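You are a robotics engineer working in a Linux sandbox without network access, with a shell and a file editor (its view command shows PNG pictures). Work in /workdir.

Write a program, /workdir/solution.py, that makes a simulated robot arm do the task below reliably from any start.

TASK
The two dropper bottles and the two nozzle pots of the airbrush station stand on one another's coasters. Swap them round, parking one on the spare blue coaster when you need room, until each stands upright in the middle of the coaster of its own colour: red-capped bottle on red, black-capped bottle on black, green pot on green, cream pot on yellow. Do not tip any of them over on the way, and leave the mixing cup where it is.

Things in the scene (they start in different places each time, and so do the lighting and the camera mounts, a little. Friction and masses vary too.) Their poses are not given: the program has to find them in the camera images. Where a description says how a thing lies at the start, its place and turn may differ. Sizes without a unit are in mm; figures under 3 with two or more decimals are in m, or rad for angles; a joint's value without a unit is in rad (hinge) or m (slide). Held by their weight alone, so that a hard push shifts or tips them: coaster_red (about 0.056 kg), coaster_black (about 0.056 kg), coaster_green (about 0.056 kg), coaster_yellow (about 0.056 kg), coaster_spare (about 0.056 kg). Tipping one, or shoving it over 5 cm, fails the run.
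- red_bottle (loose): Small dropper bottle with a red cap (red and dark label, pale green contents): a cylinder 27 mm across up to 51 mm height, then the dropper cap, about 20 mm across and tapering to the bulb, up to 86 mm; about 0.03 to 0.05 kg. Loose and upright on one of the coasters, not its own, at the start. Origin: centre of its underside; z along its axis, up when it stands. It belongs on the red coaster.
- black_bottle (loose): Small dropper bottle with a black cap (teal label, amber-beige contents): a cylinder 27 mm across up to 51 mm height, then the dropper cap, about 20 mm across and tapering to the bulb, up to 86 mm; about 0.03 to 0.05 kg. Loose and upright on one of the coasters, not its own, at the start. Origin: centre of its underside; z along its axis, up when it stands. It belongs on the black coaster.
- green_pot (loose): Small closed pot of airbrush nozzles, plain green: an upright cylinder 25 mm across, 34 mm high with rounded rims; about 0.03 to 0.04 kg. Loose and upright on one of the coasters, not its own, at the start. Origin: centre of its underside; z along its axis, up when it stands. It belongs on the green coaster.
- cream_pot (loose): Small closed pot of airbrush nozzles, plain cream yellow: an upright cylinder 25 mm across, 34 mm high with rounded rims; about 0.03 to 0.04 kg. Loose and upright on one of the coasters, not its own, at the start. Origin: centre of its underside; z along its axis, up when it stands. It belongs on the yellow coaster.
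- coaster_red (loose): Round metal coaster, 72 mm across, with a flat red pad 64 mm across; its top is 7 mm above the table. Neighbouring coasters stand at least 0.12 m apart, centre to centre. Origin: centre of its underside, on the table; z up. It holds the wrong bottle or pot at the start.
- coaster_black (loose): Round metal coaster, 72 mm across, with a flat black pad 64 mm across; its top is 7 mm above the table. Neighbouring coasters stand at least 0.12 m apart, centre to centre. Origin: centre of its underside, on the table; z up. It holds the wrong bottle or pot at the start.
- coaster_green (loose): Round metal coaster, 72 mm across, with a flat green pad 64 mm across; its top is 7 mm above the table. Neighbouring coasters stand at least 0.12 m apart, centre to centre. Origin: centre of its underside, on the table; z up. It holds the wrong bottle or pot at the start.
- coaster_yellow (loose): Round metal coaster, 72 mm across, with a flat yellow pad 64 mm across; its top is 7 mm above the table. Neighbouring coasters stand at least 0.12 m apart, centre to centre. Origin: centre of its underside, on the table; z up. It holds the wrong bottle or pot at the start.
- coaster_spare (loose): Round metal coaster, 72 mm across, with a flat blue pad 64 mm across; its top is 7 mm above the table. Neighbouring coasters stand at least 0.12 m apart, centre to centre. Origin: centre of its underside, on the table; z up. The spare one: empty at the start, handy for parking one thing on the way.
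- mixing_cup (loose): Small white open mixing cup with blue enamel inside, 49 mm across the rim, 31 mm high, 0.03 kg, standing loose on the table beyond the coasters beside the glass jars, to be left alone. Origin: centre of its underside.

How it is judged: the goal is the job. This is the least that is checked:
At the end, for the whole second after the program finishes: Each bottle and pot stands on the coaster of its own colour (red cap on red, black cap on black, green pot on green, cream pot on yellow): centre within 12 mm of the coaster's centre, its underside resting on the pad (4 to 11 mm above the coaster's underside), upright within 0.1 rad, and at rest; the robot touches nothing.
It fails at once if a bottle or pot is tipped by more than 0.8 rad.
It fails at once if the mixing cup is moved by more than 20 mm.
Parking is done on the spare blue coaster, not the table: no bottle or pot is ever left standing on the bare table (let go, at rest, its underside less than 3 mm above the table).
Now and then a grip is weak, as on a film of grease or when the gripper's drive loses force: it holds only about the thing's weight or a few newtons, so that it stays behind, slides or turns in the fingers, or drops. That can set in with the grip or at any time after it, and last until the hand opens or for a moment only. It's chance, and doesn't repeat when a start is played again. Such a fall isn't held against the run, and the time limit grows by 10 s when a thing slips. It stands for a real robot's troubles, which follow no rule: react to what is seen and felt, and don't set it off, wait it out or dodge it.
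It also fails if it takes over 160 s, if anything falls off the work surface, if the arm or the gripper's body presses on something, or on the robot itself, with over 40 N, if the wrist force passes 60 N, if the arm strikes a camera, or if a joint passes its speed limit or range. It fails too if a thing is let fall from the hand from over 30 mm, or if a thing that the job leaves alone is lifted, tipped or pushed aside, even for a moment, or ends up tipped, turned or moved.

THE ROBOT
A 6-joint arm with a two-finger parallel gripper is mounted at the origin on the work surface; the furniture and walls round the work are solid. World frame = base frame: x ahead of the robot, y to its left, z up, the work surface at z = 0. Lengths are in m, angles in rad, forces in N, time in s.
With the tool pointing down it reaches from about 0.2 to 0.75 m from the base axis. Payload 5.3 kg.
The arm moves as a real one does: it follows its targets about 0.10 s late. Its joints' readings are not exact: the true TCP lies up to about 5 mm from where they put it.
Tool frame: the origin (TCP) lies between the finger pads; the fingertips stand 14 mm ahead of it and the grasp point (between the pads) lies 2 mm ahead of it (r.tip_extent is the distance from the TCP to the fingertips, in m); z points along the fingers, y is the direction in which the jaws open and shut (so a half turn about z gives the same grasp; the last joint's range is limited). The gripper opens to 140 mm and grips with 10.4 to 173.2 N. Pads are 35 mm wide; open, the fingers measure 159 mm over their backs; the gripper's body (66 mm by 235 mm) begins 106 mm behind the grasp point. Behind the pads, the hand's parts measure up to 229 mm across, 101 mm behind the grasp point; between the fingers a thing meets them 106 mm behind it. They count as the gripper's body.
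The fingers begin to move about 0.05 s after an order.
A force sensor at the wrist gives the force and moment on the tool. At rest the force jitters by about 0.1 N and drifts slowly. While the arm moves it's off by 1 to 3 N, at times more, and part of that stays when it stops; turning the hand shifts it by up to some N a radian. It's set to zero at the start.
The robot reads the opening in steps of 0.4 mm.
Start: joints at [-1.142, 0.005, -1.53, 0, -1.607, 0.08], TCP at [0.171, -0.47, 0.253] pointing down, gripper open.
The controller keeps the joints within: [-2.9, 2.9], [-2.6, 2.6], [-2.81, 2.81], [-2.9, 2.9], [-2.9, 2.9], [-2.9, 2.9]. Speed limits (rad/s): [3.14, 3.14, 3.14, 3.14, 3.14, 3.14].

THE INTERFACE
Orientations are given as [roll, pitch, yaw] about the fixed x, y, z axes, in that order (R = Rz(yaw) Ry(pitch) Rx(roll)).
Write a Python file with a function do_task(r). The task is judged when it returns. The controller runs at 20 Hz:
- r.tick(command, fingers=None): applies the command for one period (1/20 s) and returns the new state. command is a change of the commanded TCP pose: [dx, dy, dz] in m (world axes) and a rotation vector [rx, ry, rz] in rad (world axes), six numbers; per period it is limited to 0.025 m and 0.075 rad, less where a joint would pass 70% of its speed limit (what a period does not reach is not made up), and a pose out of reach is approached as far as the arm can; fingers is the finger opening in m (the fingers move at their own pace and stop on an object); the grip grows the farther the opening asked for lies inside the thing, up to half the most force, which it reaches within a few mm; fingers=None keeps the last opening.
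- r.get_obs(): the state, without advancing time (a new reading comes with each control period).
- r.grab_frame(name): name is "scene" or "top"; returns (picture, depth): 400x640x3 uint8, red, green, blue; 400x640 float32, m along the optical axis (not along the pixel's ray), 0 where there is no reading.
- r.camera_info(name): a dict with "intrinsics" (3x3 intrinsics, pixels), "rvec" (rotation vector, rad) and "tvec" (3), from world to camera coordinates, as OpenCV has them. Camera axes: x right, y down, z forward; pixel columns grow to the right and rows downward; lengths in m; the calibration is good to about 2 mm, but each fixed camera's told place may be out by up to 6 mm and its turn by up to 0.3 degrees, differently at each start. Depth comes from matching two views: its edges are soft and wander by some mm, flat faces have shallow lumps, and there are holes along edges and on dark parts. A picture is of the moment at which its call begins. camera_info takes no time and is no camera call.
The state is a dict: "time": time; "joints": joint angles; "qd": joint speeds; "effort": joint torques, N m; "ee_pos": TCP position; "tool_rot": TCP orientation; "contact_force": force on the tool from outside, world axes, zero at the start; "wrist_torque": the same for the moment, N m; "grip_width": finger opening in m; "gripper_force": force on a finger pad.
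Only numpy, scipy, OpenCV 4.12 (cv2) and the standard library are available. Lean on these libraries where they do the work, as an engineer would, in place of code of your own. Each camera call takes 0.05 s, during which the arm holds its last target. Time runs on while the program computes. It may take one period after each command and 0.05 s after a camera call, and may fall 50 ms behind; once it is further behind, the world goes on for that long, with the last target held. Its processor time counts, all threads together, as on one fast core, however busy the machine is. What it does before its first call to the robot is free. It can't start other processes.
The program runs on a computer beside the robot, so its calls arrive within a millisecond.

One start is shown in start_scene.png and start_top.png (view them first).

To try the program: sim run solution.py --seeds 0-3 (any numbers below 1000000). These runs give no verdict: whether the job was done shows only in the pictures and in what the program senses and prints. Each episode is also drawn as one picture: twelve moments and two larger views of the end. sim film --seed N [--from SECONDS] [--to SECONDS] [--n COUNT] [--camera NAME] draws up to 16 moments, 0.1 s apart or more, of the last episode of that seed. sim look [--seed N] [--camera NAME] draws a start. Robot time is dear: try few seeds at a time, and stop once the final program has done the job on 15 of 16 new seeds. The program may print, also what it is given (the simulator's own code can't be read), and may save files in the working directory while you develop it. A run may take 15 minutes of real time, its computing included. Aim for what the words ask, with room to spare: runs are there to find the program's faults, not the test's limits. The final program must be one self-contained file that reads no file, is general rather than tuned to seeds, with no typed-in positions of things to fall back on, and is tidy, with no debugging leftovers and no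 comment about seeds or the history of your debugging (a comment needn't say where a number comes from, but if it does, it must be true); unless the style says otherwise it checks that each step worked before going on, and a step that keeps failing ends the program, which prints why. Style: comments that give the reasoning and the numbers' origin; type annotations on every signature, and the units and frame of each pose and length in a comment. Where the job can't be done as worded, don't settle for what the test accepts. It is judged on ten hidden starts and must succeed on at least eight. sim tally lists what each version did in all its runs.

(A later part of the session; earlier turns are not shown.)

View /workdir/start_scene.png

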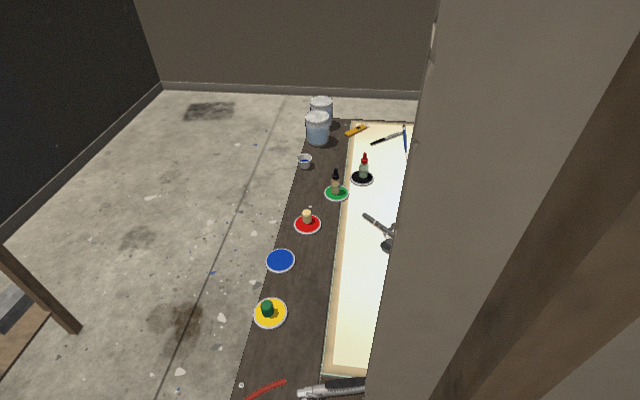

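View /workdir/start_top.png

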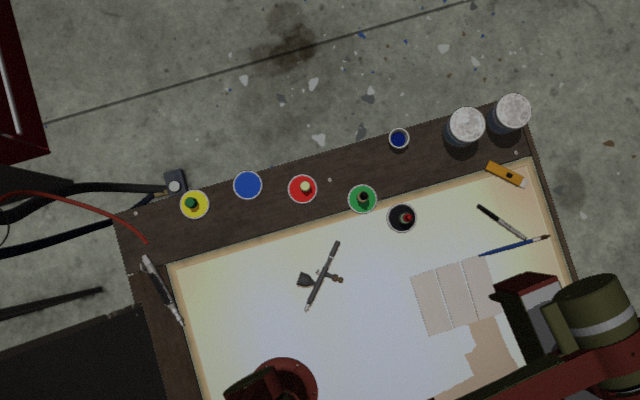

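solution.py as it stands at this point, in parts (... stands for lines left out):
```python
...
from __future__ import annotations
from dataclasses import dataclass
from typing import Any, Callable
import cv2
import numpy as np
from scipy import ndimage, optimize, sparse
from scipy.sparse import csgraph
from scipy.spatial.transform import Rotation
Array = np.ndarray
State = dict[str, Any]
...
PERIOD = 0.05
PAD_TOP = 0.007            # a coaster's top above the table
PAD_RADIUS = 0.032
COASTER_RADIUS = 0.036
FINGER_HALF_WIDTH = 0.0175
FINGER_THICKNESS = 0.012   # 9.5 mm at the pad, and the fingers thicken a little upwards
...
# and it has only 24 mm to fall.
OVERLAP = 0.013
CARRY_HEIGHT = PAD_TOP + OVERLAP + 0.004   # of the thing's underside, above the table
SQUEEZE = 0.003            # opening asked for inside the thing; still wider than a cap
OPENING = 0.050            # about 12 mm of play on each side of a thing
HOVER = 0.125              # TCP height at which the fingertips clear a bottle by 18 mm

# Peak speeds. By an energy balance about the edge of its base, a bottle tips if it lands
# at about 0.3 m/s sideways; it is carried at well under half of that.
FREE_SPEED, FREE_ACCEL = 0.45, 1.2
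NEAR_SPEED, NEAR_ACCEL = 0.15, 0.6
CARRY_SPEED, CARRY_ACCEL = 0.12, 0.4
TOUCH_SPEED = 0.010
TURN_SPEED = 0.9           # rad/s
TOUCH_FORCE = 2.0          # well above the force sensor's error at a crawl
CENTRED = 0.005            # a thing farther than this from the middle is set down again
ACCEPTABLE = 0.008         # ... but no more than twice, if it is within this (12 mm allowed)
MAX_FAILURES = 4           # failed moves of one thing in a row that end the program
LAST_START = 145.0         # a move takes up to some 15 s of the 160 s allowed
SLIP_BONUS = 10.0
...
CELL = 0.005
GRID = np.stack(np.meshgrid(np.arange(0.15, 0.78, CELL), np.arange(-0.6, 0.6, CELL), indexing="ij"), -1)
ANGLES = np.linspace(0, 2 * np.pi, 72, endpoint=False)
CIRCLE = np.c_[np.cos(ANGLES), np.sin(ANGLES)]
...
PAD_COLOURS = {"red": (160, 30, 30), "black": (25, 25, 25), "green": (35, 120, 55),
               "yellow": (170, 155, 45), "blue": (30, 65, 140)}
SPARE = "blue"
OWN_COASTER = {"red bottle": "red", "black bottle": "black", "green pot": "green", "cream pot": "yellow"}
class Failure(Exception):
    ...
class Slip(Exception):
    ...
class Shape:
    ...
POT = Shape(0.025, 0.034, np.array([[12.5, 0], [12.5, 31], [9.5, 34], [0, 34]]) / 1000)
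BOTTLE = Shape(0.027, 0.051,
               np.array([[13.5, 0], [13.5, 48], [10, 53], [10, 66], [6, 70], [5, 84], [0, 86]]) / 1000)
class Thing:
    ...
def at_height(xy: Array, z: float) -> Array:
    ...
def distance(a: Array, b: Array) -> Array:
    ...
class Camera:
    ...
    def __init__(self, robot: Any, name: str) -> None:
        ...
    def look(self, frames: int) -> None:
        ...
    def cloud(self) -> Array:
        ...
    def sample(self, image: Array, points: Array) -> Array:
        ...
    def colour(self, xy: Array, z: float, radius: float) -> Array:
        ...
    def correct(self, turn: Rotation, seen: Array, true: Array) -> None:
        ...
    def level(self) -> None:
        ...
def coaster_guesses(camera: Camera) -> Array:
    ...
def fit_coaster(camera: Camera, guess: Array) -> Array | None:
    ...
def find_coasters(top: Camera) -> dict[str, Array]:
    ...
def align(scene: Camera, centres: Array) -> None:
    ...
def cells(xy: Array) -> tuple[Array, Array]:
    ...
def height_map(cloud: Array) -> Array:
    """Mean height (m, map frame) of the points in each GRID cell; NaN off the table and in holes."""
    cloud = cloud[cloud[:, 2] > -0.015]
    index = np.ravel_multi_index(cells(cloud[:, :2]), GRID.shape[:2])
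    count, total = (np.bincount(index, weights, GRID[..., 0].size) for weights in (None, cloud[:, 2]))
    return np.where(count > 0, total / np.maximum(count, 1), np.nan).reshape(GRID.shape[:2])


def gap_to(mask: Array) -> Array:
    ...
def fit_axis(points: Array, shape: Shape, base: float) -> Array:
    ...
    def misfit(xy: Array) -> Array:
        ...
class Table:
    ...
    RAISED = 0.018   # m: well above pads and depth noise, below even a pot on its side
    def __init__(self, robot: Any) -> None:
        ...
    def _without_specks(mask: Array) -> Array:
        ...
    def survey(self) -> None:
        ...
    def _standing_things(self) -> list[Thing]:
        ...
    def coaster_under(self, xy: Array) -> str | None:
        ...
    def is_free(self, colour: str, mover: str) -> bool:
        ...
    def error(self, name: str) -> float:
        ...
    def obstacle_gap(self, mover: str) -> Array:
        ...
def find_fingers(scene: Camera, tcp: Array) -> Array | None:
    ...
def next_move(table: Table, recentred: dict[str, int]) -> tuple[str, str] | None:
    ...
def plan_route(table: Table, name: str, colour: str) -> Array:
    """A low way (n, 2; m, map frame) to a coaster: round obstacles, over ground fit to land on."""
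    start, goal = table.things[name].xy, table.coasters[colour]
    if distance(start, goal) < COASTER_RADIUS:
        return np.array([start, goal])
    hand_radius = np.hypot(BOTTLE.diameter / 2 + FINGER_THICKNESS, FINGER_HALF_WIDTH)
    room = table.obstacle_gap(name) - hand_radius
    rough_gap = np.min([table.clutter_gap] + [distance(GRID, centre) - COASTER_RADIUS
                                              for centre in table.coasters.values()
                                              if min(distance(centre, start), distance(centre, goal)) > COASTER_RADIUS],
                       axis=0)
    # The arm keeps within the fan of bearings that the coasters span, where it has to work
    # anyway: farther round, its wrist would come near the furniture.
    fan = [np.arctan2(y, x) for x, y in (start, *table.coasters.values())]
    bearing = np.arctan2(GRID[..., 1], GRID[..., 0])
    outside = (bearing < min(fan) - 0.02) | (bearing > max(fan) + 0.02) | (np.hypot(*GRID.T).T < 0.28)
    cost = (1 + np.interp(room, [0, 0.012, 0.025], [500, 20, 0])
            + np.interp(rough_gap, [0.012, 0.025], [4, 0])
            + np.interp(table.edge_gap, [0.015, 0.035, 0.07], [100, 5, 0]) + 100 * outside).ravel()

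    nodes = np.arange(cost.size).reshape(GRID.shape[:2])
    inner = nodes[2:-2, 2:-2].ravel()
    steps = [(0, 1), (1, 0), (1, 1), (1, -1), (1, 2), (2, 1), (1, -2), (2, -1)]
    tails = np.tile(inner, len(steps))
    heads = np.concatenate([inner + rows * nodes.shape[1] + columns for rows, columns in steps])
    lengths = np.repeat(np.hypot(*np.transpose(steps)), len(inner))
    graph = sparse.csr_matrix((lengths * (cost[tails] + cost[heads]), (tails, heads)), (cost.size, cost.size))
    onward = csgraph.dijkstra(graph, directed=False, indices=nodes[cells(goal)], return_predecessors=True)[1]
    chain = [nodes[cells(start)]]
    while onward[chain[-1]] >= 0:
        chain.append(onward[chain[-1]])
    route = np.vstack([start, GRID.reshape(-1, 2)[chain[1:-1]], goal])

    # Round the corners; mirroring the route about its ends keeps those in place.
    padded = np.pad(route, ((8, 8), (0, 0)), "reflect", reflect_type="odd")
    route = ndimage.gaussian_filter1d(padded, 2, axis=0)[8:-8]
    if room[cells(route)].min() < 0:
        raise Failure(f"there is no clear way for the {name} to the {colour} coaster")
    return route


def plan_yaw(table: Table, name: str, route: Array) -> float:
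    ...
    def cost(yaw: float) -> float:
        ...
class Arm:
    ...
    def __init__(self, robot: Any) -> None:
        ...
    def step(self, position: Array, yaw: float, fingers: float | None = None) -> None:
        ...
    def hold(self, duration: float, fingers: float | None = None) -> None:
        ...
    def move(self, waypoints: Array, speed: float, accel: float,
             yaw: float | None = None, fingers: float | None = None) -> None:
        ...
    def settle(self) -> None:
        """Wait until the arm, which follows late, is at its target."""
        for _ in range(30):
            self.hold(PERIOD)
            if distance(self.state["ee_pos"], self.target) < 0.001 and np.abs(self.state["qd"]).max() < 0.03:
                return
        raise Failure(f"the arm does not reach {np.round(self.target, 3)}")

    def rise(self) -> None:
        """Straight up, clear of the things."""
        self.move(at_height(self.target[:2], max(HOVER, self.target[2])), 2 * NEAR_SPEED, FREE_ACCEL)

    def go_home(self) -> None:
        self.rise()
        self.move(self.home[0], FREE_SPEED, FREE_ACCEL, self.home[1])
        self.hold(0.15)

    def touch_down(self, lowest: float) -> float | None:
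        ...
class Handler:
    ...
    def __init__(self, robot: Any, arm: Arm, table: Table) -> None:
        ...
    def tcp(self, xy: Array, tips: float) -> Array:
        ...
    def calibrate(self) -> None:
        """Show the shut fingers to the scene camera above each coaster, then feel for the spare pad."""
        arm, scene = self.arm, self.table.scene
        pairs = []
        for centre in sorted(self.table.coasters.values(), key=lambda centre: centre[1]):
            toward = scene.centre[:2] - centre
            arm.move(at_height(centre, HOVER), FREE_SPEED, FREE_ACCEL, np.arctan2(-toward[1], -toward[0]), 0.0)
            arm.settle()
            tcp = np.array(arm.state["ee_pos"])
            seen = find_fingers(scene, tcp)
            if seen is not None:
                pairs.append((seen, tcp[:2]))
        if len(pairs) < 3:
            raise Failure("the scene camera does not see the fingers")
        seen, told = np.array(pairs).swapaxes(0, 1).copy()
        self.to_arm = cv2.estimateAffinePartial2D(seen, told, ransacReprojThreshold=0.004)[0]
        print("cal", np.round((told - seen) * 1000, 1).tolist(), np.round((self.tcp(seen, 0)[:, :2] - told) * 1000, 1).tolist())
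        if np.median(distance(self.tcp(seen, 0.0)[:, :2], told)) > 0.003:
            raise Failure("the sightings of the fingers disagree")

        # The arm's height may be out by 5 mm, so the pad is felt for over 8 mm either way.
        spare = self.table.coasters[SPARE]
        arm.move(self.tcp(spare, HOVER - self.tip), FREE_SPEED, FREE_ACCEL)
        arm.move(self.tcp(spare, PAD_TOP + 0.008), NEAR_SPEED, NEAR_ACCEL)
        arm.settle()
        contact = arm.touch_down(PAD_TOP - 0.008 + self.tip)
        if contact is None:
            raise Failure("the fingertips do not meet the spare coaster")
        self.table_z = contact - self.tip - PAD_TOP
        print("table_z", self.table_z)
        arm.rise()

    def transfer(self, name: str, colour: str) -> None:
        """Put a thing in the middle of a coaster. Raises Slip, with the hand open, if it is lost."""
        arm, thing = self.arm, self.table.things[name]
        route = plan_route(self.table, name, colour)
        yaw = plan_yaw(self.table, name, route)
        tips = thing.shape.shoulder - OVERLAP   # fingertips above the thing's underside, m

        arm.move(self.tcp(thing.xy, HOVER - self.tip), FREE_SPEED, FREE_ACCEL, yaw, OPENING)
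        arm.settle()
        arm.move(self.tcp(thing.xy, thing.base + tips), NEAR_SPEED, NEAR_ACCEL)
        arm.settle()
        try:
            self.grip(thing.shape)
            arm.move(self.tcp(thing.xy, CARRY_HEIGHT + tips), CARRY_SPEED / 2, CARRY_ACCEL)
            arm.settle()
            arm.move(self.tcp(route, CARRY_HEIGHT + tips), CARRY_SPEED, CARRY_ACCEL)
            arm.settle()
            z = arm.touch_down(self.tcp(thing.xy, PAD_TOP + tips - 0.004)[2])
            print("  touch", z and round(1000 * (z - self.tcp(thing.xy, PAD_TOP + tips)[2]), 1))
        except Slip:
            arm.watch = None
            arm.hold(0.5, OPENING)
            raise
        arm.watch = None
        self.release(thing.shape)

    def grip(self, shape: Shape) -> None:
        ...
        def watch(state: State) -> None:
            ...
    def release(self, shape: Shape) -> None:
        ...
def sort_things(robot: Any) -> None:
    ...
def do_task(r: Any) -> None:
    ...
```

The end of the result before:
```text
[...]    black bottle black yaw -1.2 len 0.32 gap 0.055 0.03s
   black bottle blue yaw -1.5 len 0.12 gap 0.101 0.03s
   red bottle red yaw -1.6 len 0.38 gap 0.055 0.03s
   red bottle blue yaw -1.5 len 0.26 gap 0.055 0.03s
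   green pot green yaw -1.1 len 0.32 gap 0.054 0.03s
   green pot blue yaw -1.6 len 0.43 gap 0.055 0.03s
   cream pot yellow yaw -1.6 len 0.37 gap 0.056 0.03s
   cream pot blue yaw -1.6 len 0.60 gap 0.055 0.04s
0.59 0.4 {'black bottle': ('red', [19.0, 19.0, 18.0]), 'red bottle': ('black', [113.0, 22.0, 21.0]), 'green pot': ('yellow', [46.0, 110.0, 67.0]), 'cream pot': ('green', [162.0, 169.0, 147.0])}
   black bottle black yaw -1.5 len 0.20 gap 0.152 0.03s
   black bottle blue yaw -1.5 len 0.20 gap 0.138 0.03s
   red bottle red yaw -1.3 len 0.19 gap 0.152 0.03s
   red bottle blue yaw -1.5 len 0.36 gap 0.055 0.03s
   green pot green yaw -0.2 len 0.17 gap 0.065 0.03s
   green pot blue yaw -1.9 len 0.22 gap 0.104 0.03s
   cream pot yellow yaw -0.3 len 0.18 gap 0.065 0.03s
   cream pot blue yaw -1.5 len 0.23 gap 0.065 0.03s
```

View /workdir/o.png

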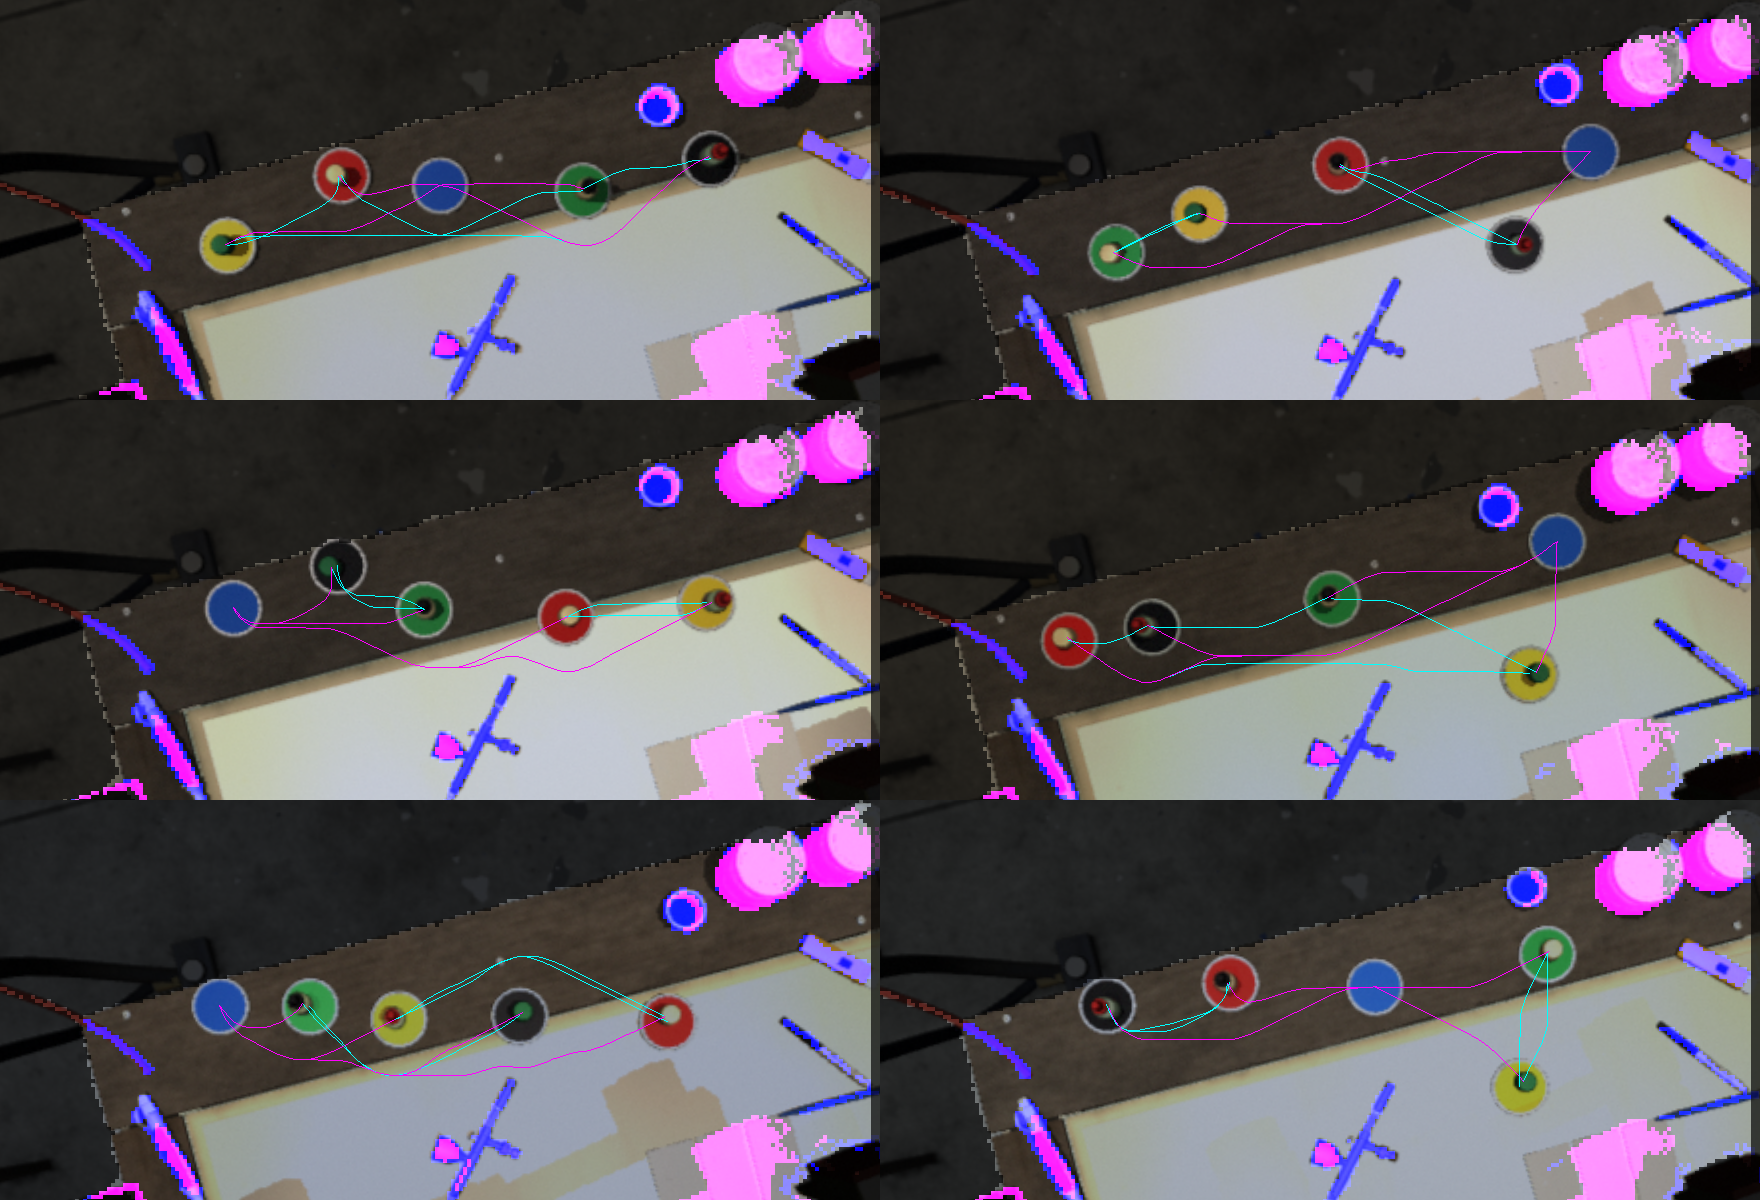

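```bash
cd /workdir; python3 - <<'E'
t=open('solution.py').read()
t=t.replace("    cloud = cloud[cloud[:, 2] > -0.015]\n","    cloud = cloud[(cloud[:, 2] > -0.015) & (cloud[:, 2] < 0.2)]   # neither the floor nor the raised hand\n")
open('solution.py','w').write(t)
E
cat > wrap.txt <<'E'

_do = do_task
def do_task(r):
    import pickle, time
    class W:
        tip_extent = r.tip_extent
        log = []; frames = []
        def get_obs(s): return r.get_obs()
        def camera_info(s, n): return r.camera_info(n)
        def grab_frame(s, n):
            f = r.grab_frame(n); s.frames.append((n, r.get_obs(), f)); return f
        def tick(s, c, f=None):
            f = inject(s, c, f)
            o = r.tick(c, f); s.log.append((o, c, f)); return o
    w = W()
    try: _do(w)
    finally:
        p = f"data/run_{time.time():.2f}.pkl"; print(p)
        pickle.dump((w.log, w.frames, {n: r.camera_info(n) for n in ("top", "scene")}), open(p, "wb"))
def inject(s, c, f): return f
E
cat solution.py wrap.txt > dbg.py; time sim run dbg.py --seeds 1
```

```text
seed 1: stopped at 23.71 s: the arm or the gripper's body pressed on something with over 40 N (arm upper on splash_sheet_c0) (23.71 s, 0.61 s of it while the program computed)
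  peaks (forces smoothed over 0.04 s; joint_speed as a share of its limit): {'wrist_N': 7.82, 'joint_speed': 0.46}
  printed:
    cal [[3.3, -8.0], [6.0, -8.3], [5.0, -9.3], [5.5, -8.7], [6.0, -9.5]] [[1.1, -0.2], [-1.2, 0.4], [0.1, 0.6], [0.1, -0.6], [-0.1, -0.1]]
    table_z 0.00237296760113355
     12.3 s: green pot to the blue coaster
      touch 1.0
      miss [-0.7  0.4]
     22.4 s: cream pot to the yellow coaster
    data/run_1799218367.66.pkl
seed 1 drawn, picture: /workdir/pics/film_8_1.png
1 run

real	0m46.028s
user	0m0.040s
sys	0m0.011s
```

View /workdir/pics/film_8_1.png

```bash
cd /workdir; cat > lg.py <<'E'
import pickle,sys,glob,numpy as np
np.set_printoptions(precision=4,suppress=True,linewidth=200)
f=sys.argv[1] if sys.argv[1]!='-' else sorted(glob.glob('data/run_*'))[-1]
log,_,_=pickle.load(open(f,'rb'))
for o,c,g in log:
    if float(sys.argv[2])<=o['time']<=float(sys.argv[3]):
        print(f"{o['time']:.2f}",o['ee_pos'],o['joints'].round(2),o['contact_force'].round(1),round(o['grip_width'],4),round(o['gripper_force'],1),g and round(g,4))
E
python3 lg.py - 22.3 24; echo; python3 lg.py - 10.2 11.6;echo; python3 lg.py - 14.3 16;echo; python3 lg.py - 19 20.6
```

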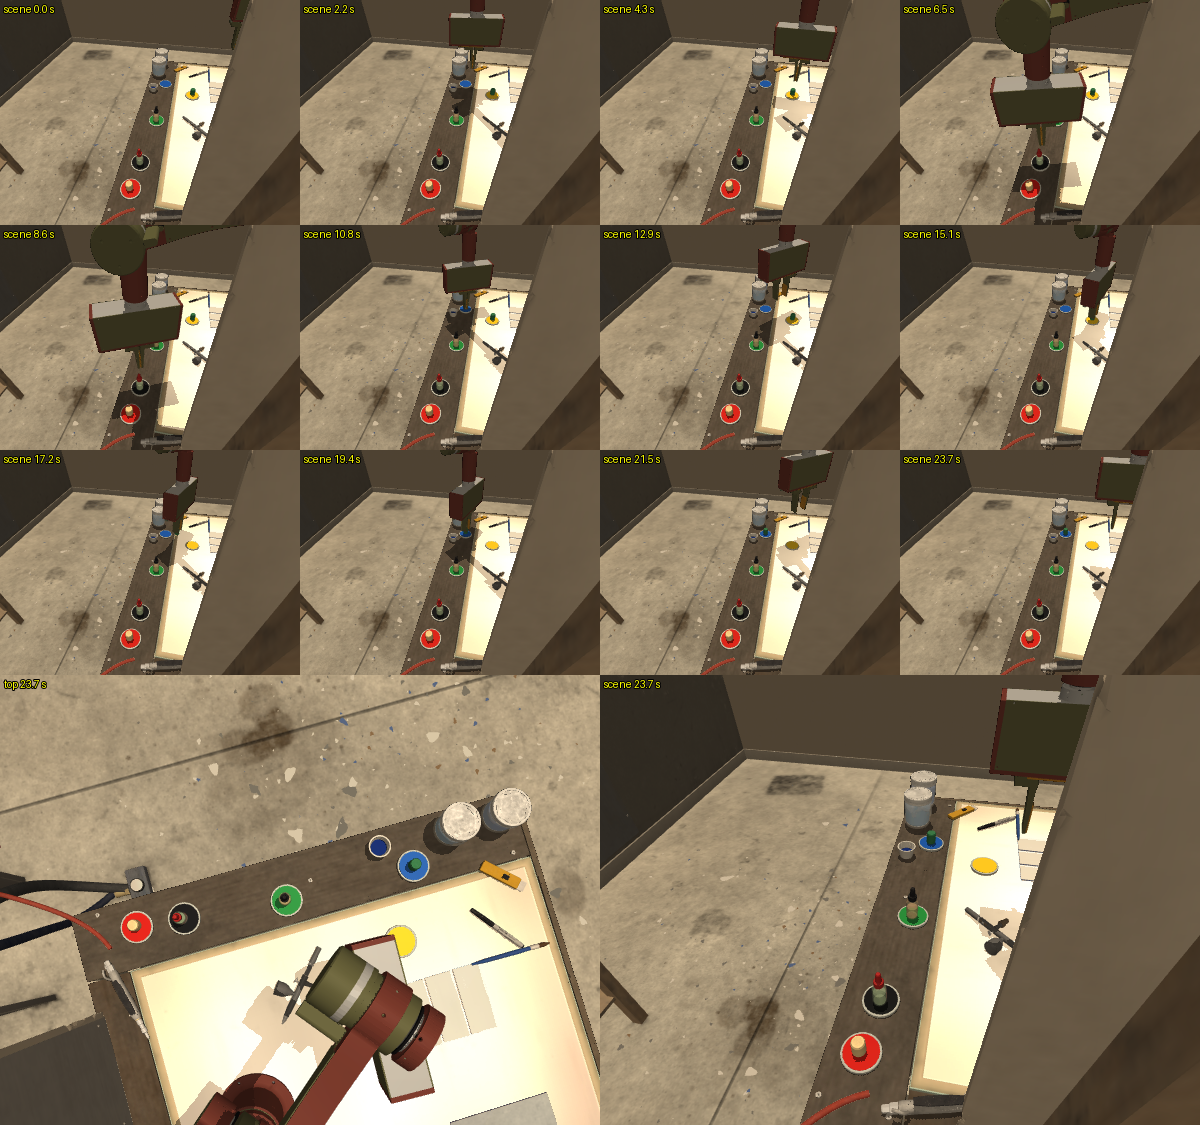

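```text



Traceback (most recent call last):
  File "/workdir/lg.py", line 3, in <module>
    f=sys.argv[1] if sys.argv[1]!='-' else sorted(glob.glob('data/run_*'))[-1]
                                           ~~~~~~~~~~~~~~~~~~~~~~~~~~~~~~~^^^^
IndexError: list index out of range
Traceback (most recent call last):
  File "/workdir/lg.py", line 3, in <module>
    f=sys.argv[1] if sys.argv[1]!='-' else sorted(glob.glob('data/run_*'))[-1]
                                           ~~~~~~~~~~~~~~~~~~~~~~~~~~~~~~~^^^^
IndexError: list index out of range
Traceback (most recent call last):
  File "/workdir/lg.py", line 3, in <module>
    f=sys.argv[1] if sys.argv[1]!='-' else sorted(glob.glob('data/run_*'))[-1]
                                           ~~~~~~~~~~~~~~~~~~~~~~~~~~~~~~~^^^^
IndexError: list index out of range
Traceback (most recent call last):
  File "/workdir/lg.py", line 3, in <module>
    f=sys.argv[1] if sys.argv[1]!='-' else sorted(glob.glob('data/run_*'))[-1]
                                           ~~~~~~~~~~~~~~~~~~~~~~~~~~~~~~~^^^^
IndexError: list index out of range
```

```bash
cd /workdir; python3 - <<'E'
t=open('solution.py').read()
t=t.replace('''    def rise(self) -> None:''','''    def swing(self, position: Array, yaw: float, fingers: float | None = None) -> None:
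        """Travel above the things to a position (m, arm frame) on an arc about the base.

        On a straight line the hand would pass nearer the base, and the elbow would lean back
        into the board that stands beside it.
        """
        ends = [(np.hypot(x, y), np.arctan2(y, x), z) for x, y, z in (self.target, position)]
        radius, bearing, z = np.linspace(*ends, 40).T
        self.move(np.c_[radius * np.cos(bearing), radius * np.sin(bearing), z], FREE_SPEED, FREE_ACCEL, yaw, fingers)

    def rise(self) -> None:''')
t=t.replace("self.move(self.home[0], FREE_SPEED, FREE_ACCEL, self.home[1])","self.swing(*self.home)")
t=t.replace("arm.move(at_height(centre, HOVER), FREE_SPEED, FREE_ACCEL, np","arm.swing(at_height(centre, HOVER), np")
t=t.replace("arm.move(self.tcp(spare, HOVER - self.tip), FREE_SPEED, FREE_ACCEL)","arm.swing(self.tcp(spare, HOVER - self.tip), arm.yaw)")
t=t.replace("arm.move(self.tcp(thing.xy, HOVER - self.tip), FREE_SPEED, FREE_ACCEL, yaw, OPENING)","arm.swing(self.tcp(thing.xy, HOVER - self.tip), yaw, OPENING)")
t=t.replace("(np.hypot(*GRID.T).T < 0.28)","(np.linalg.norm(GRID, axis=-1) < MIN_RADIUS)")
t=t.replace("anyway: farther round, its wrist would come near the furniture.","anyway: farther round, its wrist would come near the board on its left.")
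t=t.replace("\n# Peak speeds.","MIN_RADIUS = 0.35          # from the base; nearer in, the elbow leans back over 0.3 rad\n\n# Peak speeds.")
open('solution.py','w').write(t)
t=open('wrap.txt').read()
t=t.replace('    w = W()\n','    w = W(); infos = {n: r.camera_info(n) for n in ("top", "scene")}\n').replace('w.frames, {n: r.camera_info(n) for n in ("top", "scene")})','w.frames, infos)')
open('wrap.txt','w').write(t)
E
cat solution.py wrap.txt > dbg.py; time sim run dbg.py --seeds 1-2; ls data
```

```text
seed 1: stopped at 75.41 s: the program stopped with an error, or used up its computing time (75.41 s, 1.71 s of it while the program computed)
  peaks (forces smoothed over 0.04 s; joint_speed as a share of its limit): {'wrist_N': 10.49, 'joint_speed': 0.43}
  printed:
    Traceback (most recent call last):
      File "/workdir/dbg.py", line 696, in do_task
        pickle.dump((w.log, w.frames, infos), open(p, "wb"))
        ~~~~~~~~~~~^^^^^^^^^^^^^^^^^^^^^^^^^^^^^^^^^^^^^^^^^
    OSError: [Errno 27] File too large
    cal [[4.0, -7.4], [5.8, -8.6], [5.9, -9.2], [5.7, -8.8], [5.8, -8.8]] [[0.9, -0.7], [-0.5, 0.6], [-0.5, 0.7], [0.0, -0.2], [0.1, -0.4]]
    table_z 0.002417724929309446
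     13.0 s: green pot to the blue coaster
      touch 1.0
      miss [-0.8  0.8]
     23.0 s: cream pot to the yellow coaster
      touch 0.2
      miss [ 0.7 -1.2]
     38.6 s: red bottle to the red coaster
      touch 0.4
      miss [0.2 0.2]
     50.6 s: black bottle to the black coaster
      touch 0.2
      miss [ 1.6 -0.1]
     62.9 s: green pot to the green coaster
      touch -0.6
      miss [ 1.2 -1. ]
     75.2 s: done; off centre: red bottle 0.8 mm, black bottle 1.7 mm, green pot 1.5 mm, cream pot 2.8 mm
    data/run_1799218522.24.pkl
seed 2: stopped at 73.07 s: the program stopped with an error, or used up its computing time (73.07 s, 1.52 s of it while the program computed)
  peaks (forces smoothed over 0.04 s; joint_speed as a share of its limit): {'wrist_N': 11.81, 'joint_speed': 0.39}
  printed:
    Traceback (most recent call last):
      File "/workdir/dbg.py", line 696, in do_task
        pickle.dump((w.log, w.frames, infos), open(p, "wb"))
        ~~~~~~~~~~~^^^^^^^^^^^^^^^^^^^^^^^^^^^^^^^^^^^^^^^^^
    OSError: [Errno 27] File too large
    cal [[-5.1, -4.6], [-2.7, -2.9], [-3.5, -2.4], [-3.0, -1.9], [-3.8, -2.4]] [[1.0, 0.6], [-1.2, -0.4], [-0.0, -0.4], [-0.3, -0.5], [0.5, 0.7]]
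    table_z 0.0016174280082317466
     11.2 s: red bottle to the blue coaster
      touch None
      miss [0.  1.4]
     23.7 s: black bottle to the black coaster
      touch 3.8
      miss [ 0.6 -0.6]
     33.9 s: green pot to the green coaster
      touch 0.6
      miss [ 0.7 -0.4]
     48.2 s: cream pot to the yellow coaster
      touch 0.1
      miss [1.1 1.1]
     61.3 s: red bottle to the red coaster
      touch 0.5
      miss [ 1.  -1.2]
     72.8 s: done; off centre: red bottle 1.5 mm, black bottle 0.2 mm, green pot 2.0 mm, cream pot 0.9 mm
    data/run_1799218534.40.pkl
seed 1 drawn, picture: /workdir/pics/film_10_1.png
seed 2 drawn, picture: /workdir/pics/film_10_2.png
2 run
e1.pkl
run_1799218522.24.pkl
run_1799218534.40.pkl
s1799217623.817.pkl
s1799217623.825.pkl
s1799217623.844.pkl
s1799217624.037.pkl
s1799217631.580.pkl
s1799217631.860.pkl

real	1m53.943s
user	0m0.042s
sys	0m0.012s
```

```bash
cd /workdir; rm data/run_*; python3 - <<'E'
t=open('wrap.txt').read()
t=t.replace('s.frames.append((n, r.get_obs(), f))','s.frames.append((n, r.get_obs(), f)); del s.frames[:-5]')
open('wrap.txt','w').write(t)
E
cat solution.py wrap.txt > dbg.py; time sim run dbg.py --seeds 2-5
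```

View /workdir/pics/film_10_2.png

```text
seed 2: ran (65.93 s, 1.48 s of it while the program computed)
  peaks (forces smoothed over 0.04 s; joint_speed as a share of its limit): {'wrist_N': 11.82, 'joint_speed': 0.39}
  printed:
    cal [[-5.3, -4.6], [-3.0, -3.6], [-3.5, -2.5], [-3.4, -1.9], [-3.6, -2.3]] [[1.0, 0.3], [-1.1, 0.0], [-0.2, -0.4], [0.0, -0.5], [0.3, 0.6]]
    table_z 0.001616862149505482
     11.1 s: red bottle to the blue coaster
      touch -0.5
      miss [-0.1  1.9]
     23.4 s: black bottle to the black coaster
      touch 0.7
      miss [ 0.5 -1.5]
     33.8 s: green pot to the green coaster
      touch 3.1
      miss [ 1.2 -0.3]
     47.9 s: cream pot to the yellow coaster
      touch 0.1
      miss [0.2 1.7]
     61.1 s: red bottle to the red coaster
    stopped: the arm does not reach [ 0.465 -0.05   0.127]
    data/run_1799218639.28.pkl
seed 3: ran (89.35 s, 2.05 s of it while the program computed)
  peaks (forces smoothed over 0.04 s; joint_speed as a share of its limit): {'wrist_N': 11.44, 'joint_speed': 0.5}
  printed:
    cal [[1.3, 3.5], [-0.7, 2.7], [1.3, 3.7], [1.9, 4.3], [1.6, 5.6]] [[-0.8, -0.8], [1.1, 0.6], [0.1, 0.2], [-0.4, 0.4], [0.0, -0.4]]
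    table_z 0.0024265859342739214
     12.0 s: red bottle to the blue coaster
      touch None
      miss [0.2 0.1]
     21.9 s: black bottle to the black coaster
      touch 0.2
      miss [ 2. -1.]
     33.5 s: red bottle to the red coaster
      touch 6.0
      miss [0.3 0.2]
     45.3 s: cream pot to the blue coaster
      touch 1.4
      miss [ 1.3 -1.8]
     60.9 s: green pot to the green coaster
      touch 0.2
      miss [1.5 1.3]
     73.0 s: cream pot to the yellow coaster
      touch -0.7
      miss [1.3 1.1]
     87.5 s: done; off centre: red bottle 1.0 mm, black bottle 2.2 mm, green pot 2.0 mm, cream pot 1.7 mm
    data/run_1799218668.05.pkl
seed 4: ran (85.06 s, 1.96 s of it while the program computed)
  peaks (forces smoothed over 0.04 s; joint_speed as a share of its limit): {'wrist_N': 12.59, 'joint_speed': 0.47}
  printed:
    cal [[6.7, -4.0], [6.5, -3.5], [6.8, -4.1], [7.0, -2.4], [6.2, -2.5]] [[0.2, 0.1], [-0.1, -0.4], [-0.1, 0.7], [-0.3, -0.5], [0.4, 0.0]]
    table_z 0.0017174481710713002
     12.3 s: cream pot to the blue coaster
      touch -0.4
      miss [ 1.6 -0.1]
     23.1 s: green pot to the green coaster
      touch 0.9
      miss [-0.  -0.3]
     33.8 s: cream pot to the yellow coaster
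      touch 0.1
      miss [0.6 0.6]
     45.1 s: red bottle to the blue coaster
      touch 0.1
      miss [ 0.7 -1.5]
     58.5 s: black bottle to the black coaster
      touch 0.4
      miss [0.7 0.9]
     71.2 s: red bottle to the red coaster
      touch 0.1
      miss [0.2 1.1]
     83.3 s: done; off centre: red bottle 1.2 mm, black bottle 0.9 mm, green pot 0.7 mm, cream pot 1.3 mm
    data/run_1799218660.58.pkl
seed 5: ran (90.8 s, 1.8 s of it while the program computed)
  peaks (forces smoothed over 0.04 s; joint_speed as a share of its limit): {'wrist_N': 12.63, 'joint_speed': 0.49}
  printed:
    cal [[1.5, -2.7], [2.7, -1.6], [2.5, -1.0], [1.2, -0.4], [1.0, -0.4]] [[0.8, 0.2], [-0.8, -0.2], [-0.8, -0.1], [0.4, -0.2], [0.4, 0.3]]
    table_z 0.0017706850938847005
     10.0 s: black bottle to the blue coaster
      touch 0.5
      miss [0.1 2.1]
     20.4 s: green pot to the green coaster
      touch 0.2
      miss [1.  2.5]
     33.3 s: black bottle to the black coaster
      touch 0.0
      miss [ 0.2 -3.9]
     47.2 s: red bottle to the blue coaster
      touch 0.7
      miss [-0.4  2.6]
     60.0 s: cream pot to the yellow coaster
      touch -0.3
      miss [0.6 2.2]
     73.2 s: red bottle to the red coaster
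      touch 0.4
      miss [ 0.1 -3.2]
     89.0 s: done; off centre: red bottle 3.2 mm, black bottle 3.6 mm, green pot 2.5 mm, cream pot 2.4 mm
    data/run_1799218675.84.pkl
seed 2 drawn, picture: /workdir/pics/film_14_2.png
seed 3 drawn, picture: /workdir/pics/film_14_3.png
seed 4 drawn, picture: /workdir/pics/film_14_4.png
seed 5 drawn, picture: /workdir/pics/film_14_5.png
4 run

real	2m17.864s
user	0m0.031s
sys	0m0.009s
```

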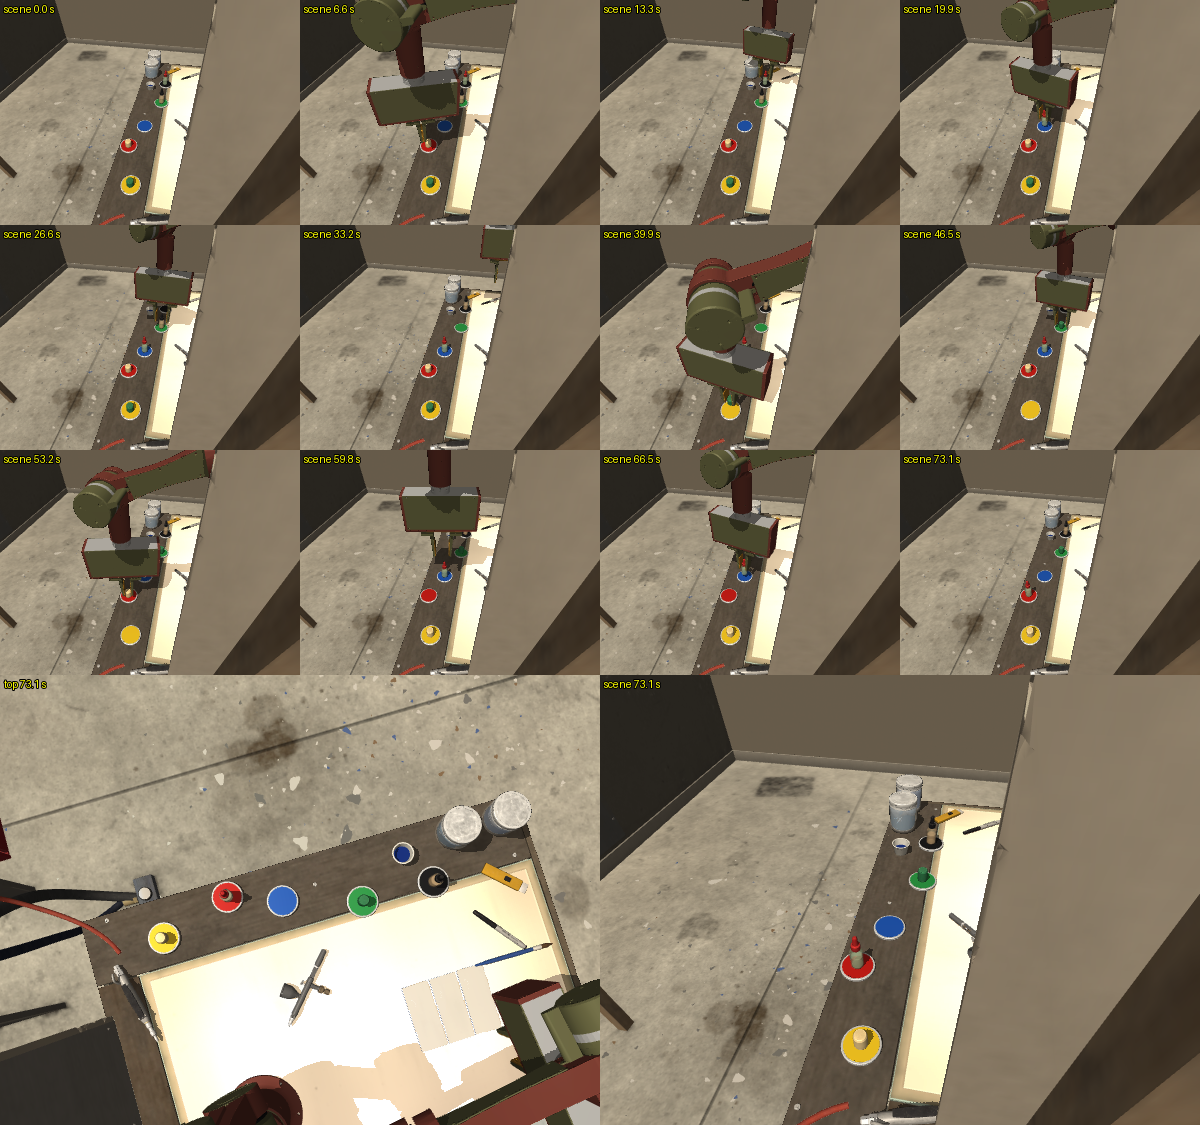

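```bash
cd /workdir; python3 lg.py data/run_1799218639.28.pkl 62 66 | awk 'NR%3==0'; cat > pl.py <<'E'
import pickle,sys,numpy as np,cv2
ims=[]
for f in sys.argv[1:]:
    log,_,_=pickle.load(open(f,'rb'));t=np.array([o['time'] for o,_,_ in log]);H=330;W=1900
    im=np.full((H,W,3),255,np.uint8);sx=W/max(t[-1],90)
    for k in range(0,170,10): cv2.line(im,(int(k*sx),0),(int(k*sx),H),(220,220,220));cv2.putText(im,str(k),(int(k*sx),12),0,.4,(0,0,0))
    for v,lo,hi,c in(([o['gripper_force'] for o,_,_ in log],-5,100,(0,0,255)),([o['grip_width'] for o,_,_ in log],.015,.055,(255,0,0)),([o['contact_force'][2] for o,_,_ in log],-10,15,(0,150,0)),([o['ee_pos'][2] for o,_,_ in log],0,.26,(0,0,0))):
        cv2.polylines(im,[np.c_[t*sx,H-(np.array(v)-lo)/(hi-lo)*H].astype(np.int32)],False,c,1)
    cv2.putText(im,f,(20,30),0,.5,(0,0,0));ims.append(im)
cv2.imwrite('o.png',np.vstack(ims))
E
python3 pl.py data/run_*
```

View /workdir/o.png

```text
62.13 [ 0.2902 -0.3962  0.2191] [-0.86 -0.01 -1.61 -0.   -1.55  0.47] [-0.2 -1.1 -0.9] 0.0499 0.0 0.05
62.28 [ 0.3373 -0.3516  0.2042] [-0.72 -0.01 -1.65 -0.   -1.52  0.65] [ 1.2 -2.5 -1.8] 0.0499 0.0 0.05
62.43 [ 0.378  -0.3012  0.1892] [-0.59 -0.02 -1.68 -0.   -1.49  0.83] [ 0.6 -0.2 -0.3] 0.0499 0.0 0.05
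62.58 [ 0.4115 -0.246   0.1742] [-0.45 -0.03 -1.72 -0.   -1.46  1.01] [-0.9 -0.6  0.2] 0.0499 0.0 0.05
62.73 [ 0.4372 -0.1867  0.159 ] [-0.32 -0.03 -1.76 -0.   -1.43  1.19] [ 1.1 -0.  -0.3] 0.0499 0.0 0.05
62.88 [ 0.4543 -0.1259  0.144 ] [-0.18 -0.04 -1.79 -0.   -1.4   1.37] [ 2.4  2.6 -0.8] 0.0499 0.0 0.05
63.03 [ 0.4615 -0.0796  0.1328] [-0.08 -0.04 -1.81 -0.   -1.38  1.5 ] [ 1.4  3.4 -1. ] 0.0499 0.0 0.05
63.18 [ 0.4634 -0.0568  0.1273] [-0.03 -0.04 -1.83 -0.   -1.36  1.56] [-0.1  2.3 -0.7] 0.0499 0.0 None
63.33 [ 0.4643 -0.053   0.1266] [-0.03 -0.04 -1.83 -0.   -1.36  1.58] [ 0.2  0.1 -0.2] 0.0499 0.0 None
63.48 [ 0.4645 -0.0524  0.127 ] [-0.03 -0.05 -1.83 -0.   -1.36  1.58] [ 0.  -0.3  0.2] 0.0499 0.0 None
63.63 [ 0.4646 -0.0519  0.1273] [-0.02 -0.05 -1.84 -0.   -1.35  1.58] [ 0.1 -0.3  0.1] 0.0499 0.0 None
63.78 [ 0.4646 -0.0515  0.1273] [-0.02 -0.05 -1.84 -0.   -1.35  1.58] [ 0.1 -0.3 -0.2] 0.0499 0.0 None
63.93 [ 0.4647 -0.0514  0.1273] [-0.02 -0.05 -1.84 -0.   -1.35  1.58] [ 0.1 -0.3 -0.1] 0.0499 0.0 None
64.08 [ 0.4647 -0.0513  0.1273] [-0.02 -0.05 -1.84 -0.   -1.35  1.58] [-0.  -0.3 -0. ] 0.0499 0.0 None
64.23 [ 0.4647 -0.0513  0.1273] [-0.02 -0.05 -1.84 -0.   -1.35  1.58] [ 0.  -0.4 -0.1] 0.0499 0.0 None
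64.38 [ 0.4648 -0.0513  0.1273] [-0.02 -0.05 -1.84 -0.   -1.35  1.58] [-0.  -0.4 -0.1] 0.0499 0.0 None
64.53 [ 0.4647 -0.0513  0.1273] [-0.02 -0.05 -1.84 -0.   -1.35  1.58] [ 0.1 -0.4 -0. ] 0.0499 0.0 None
```

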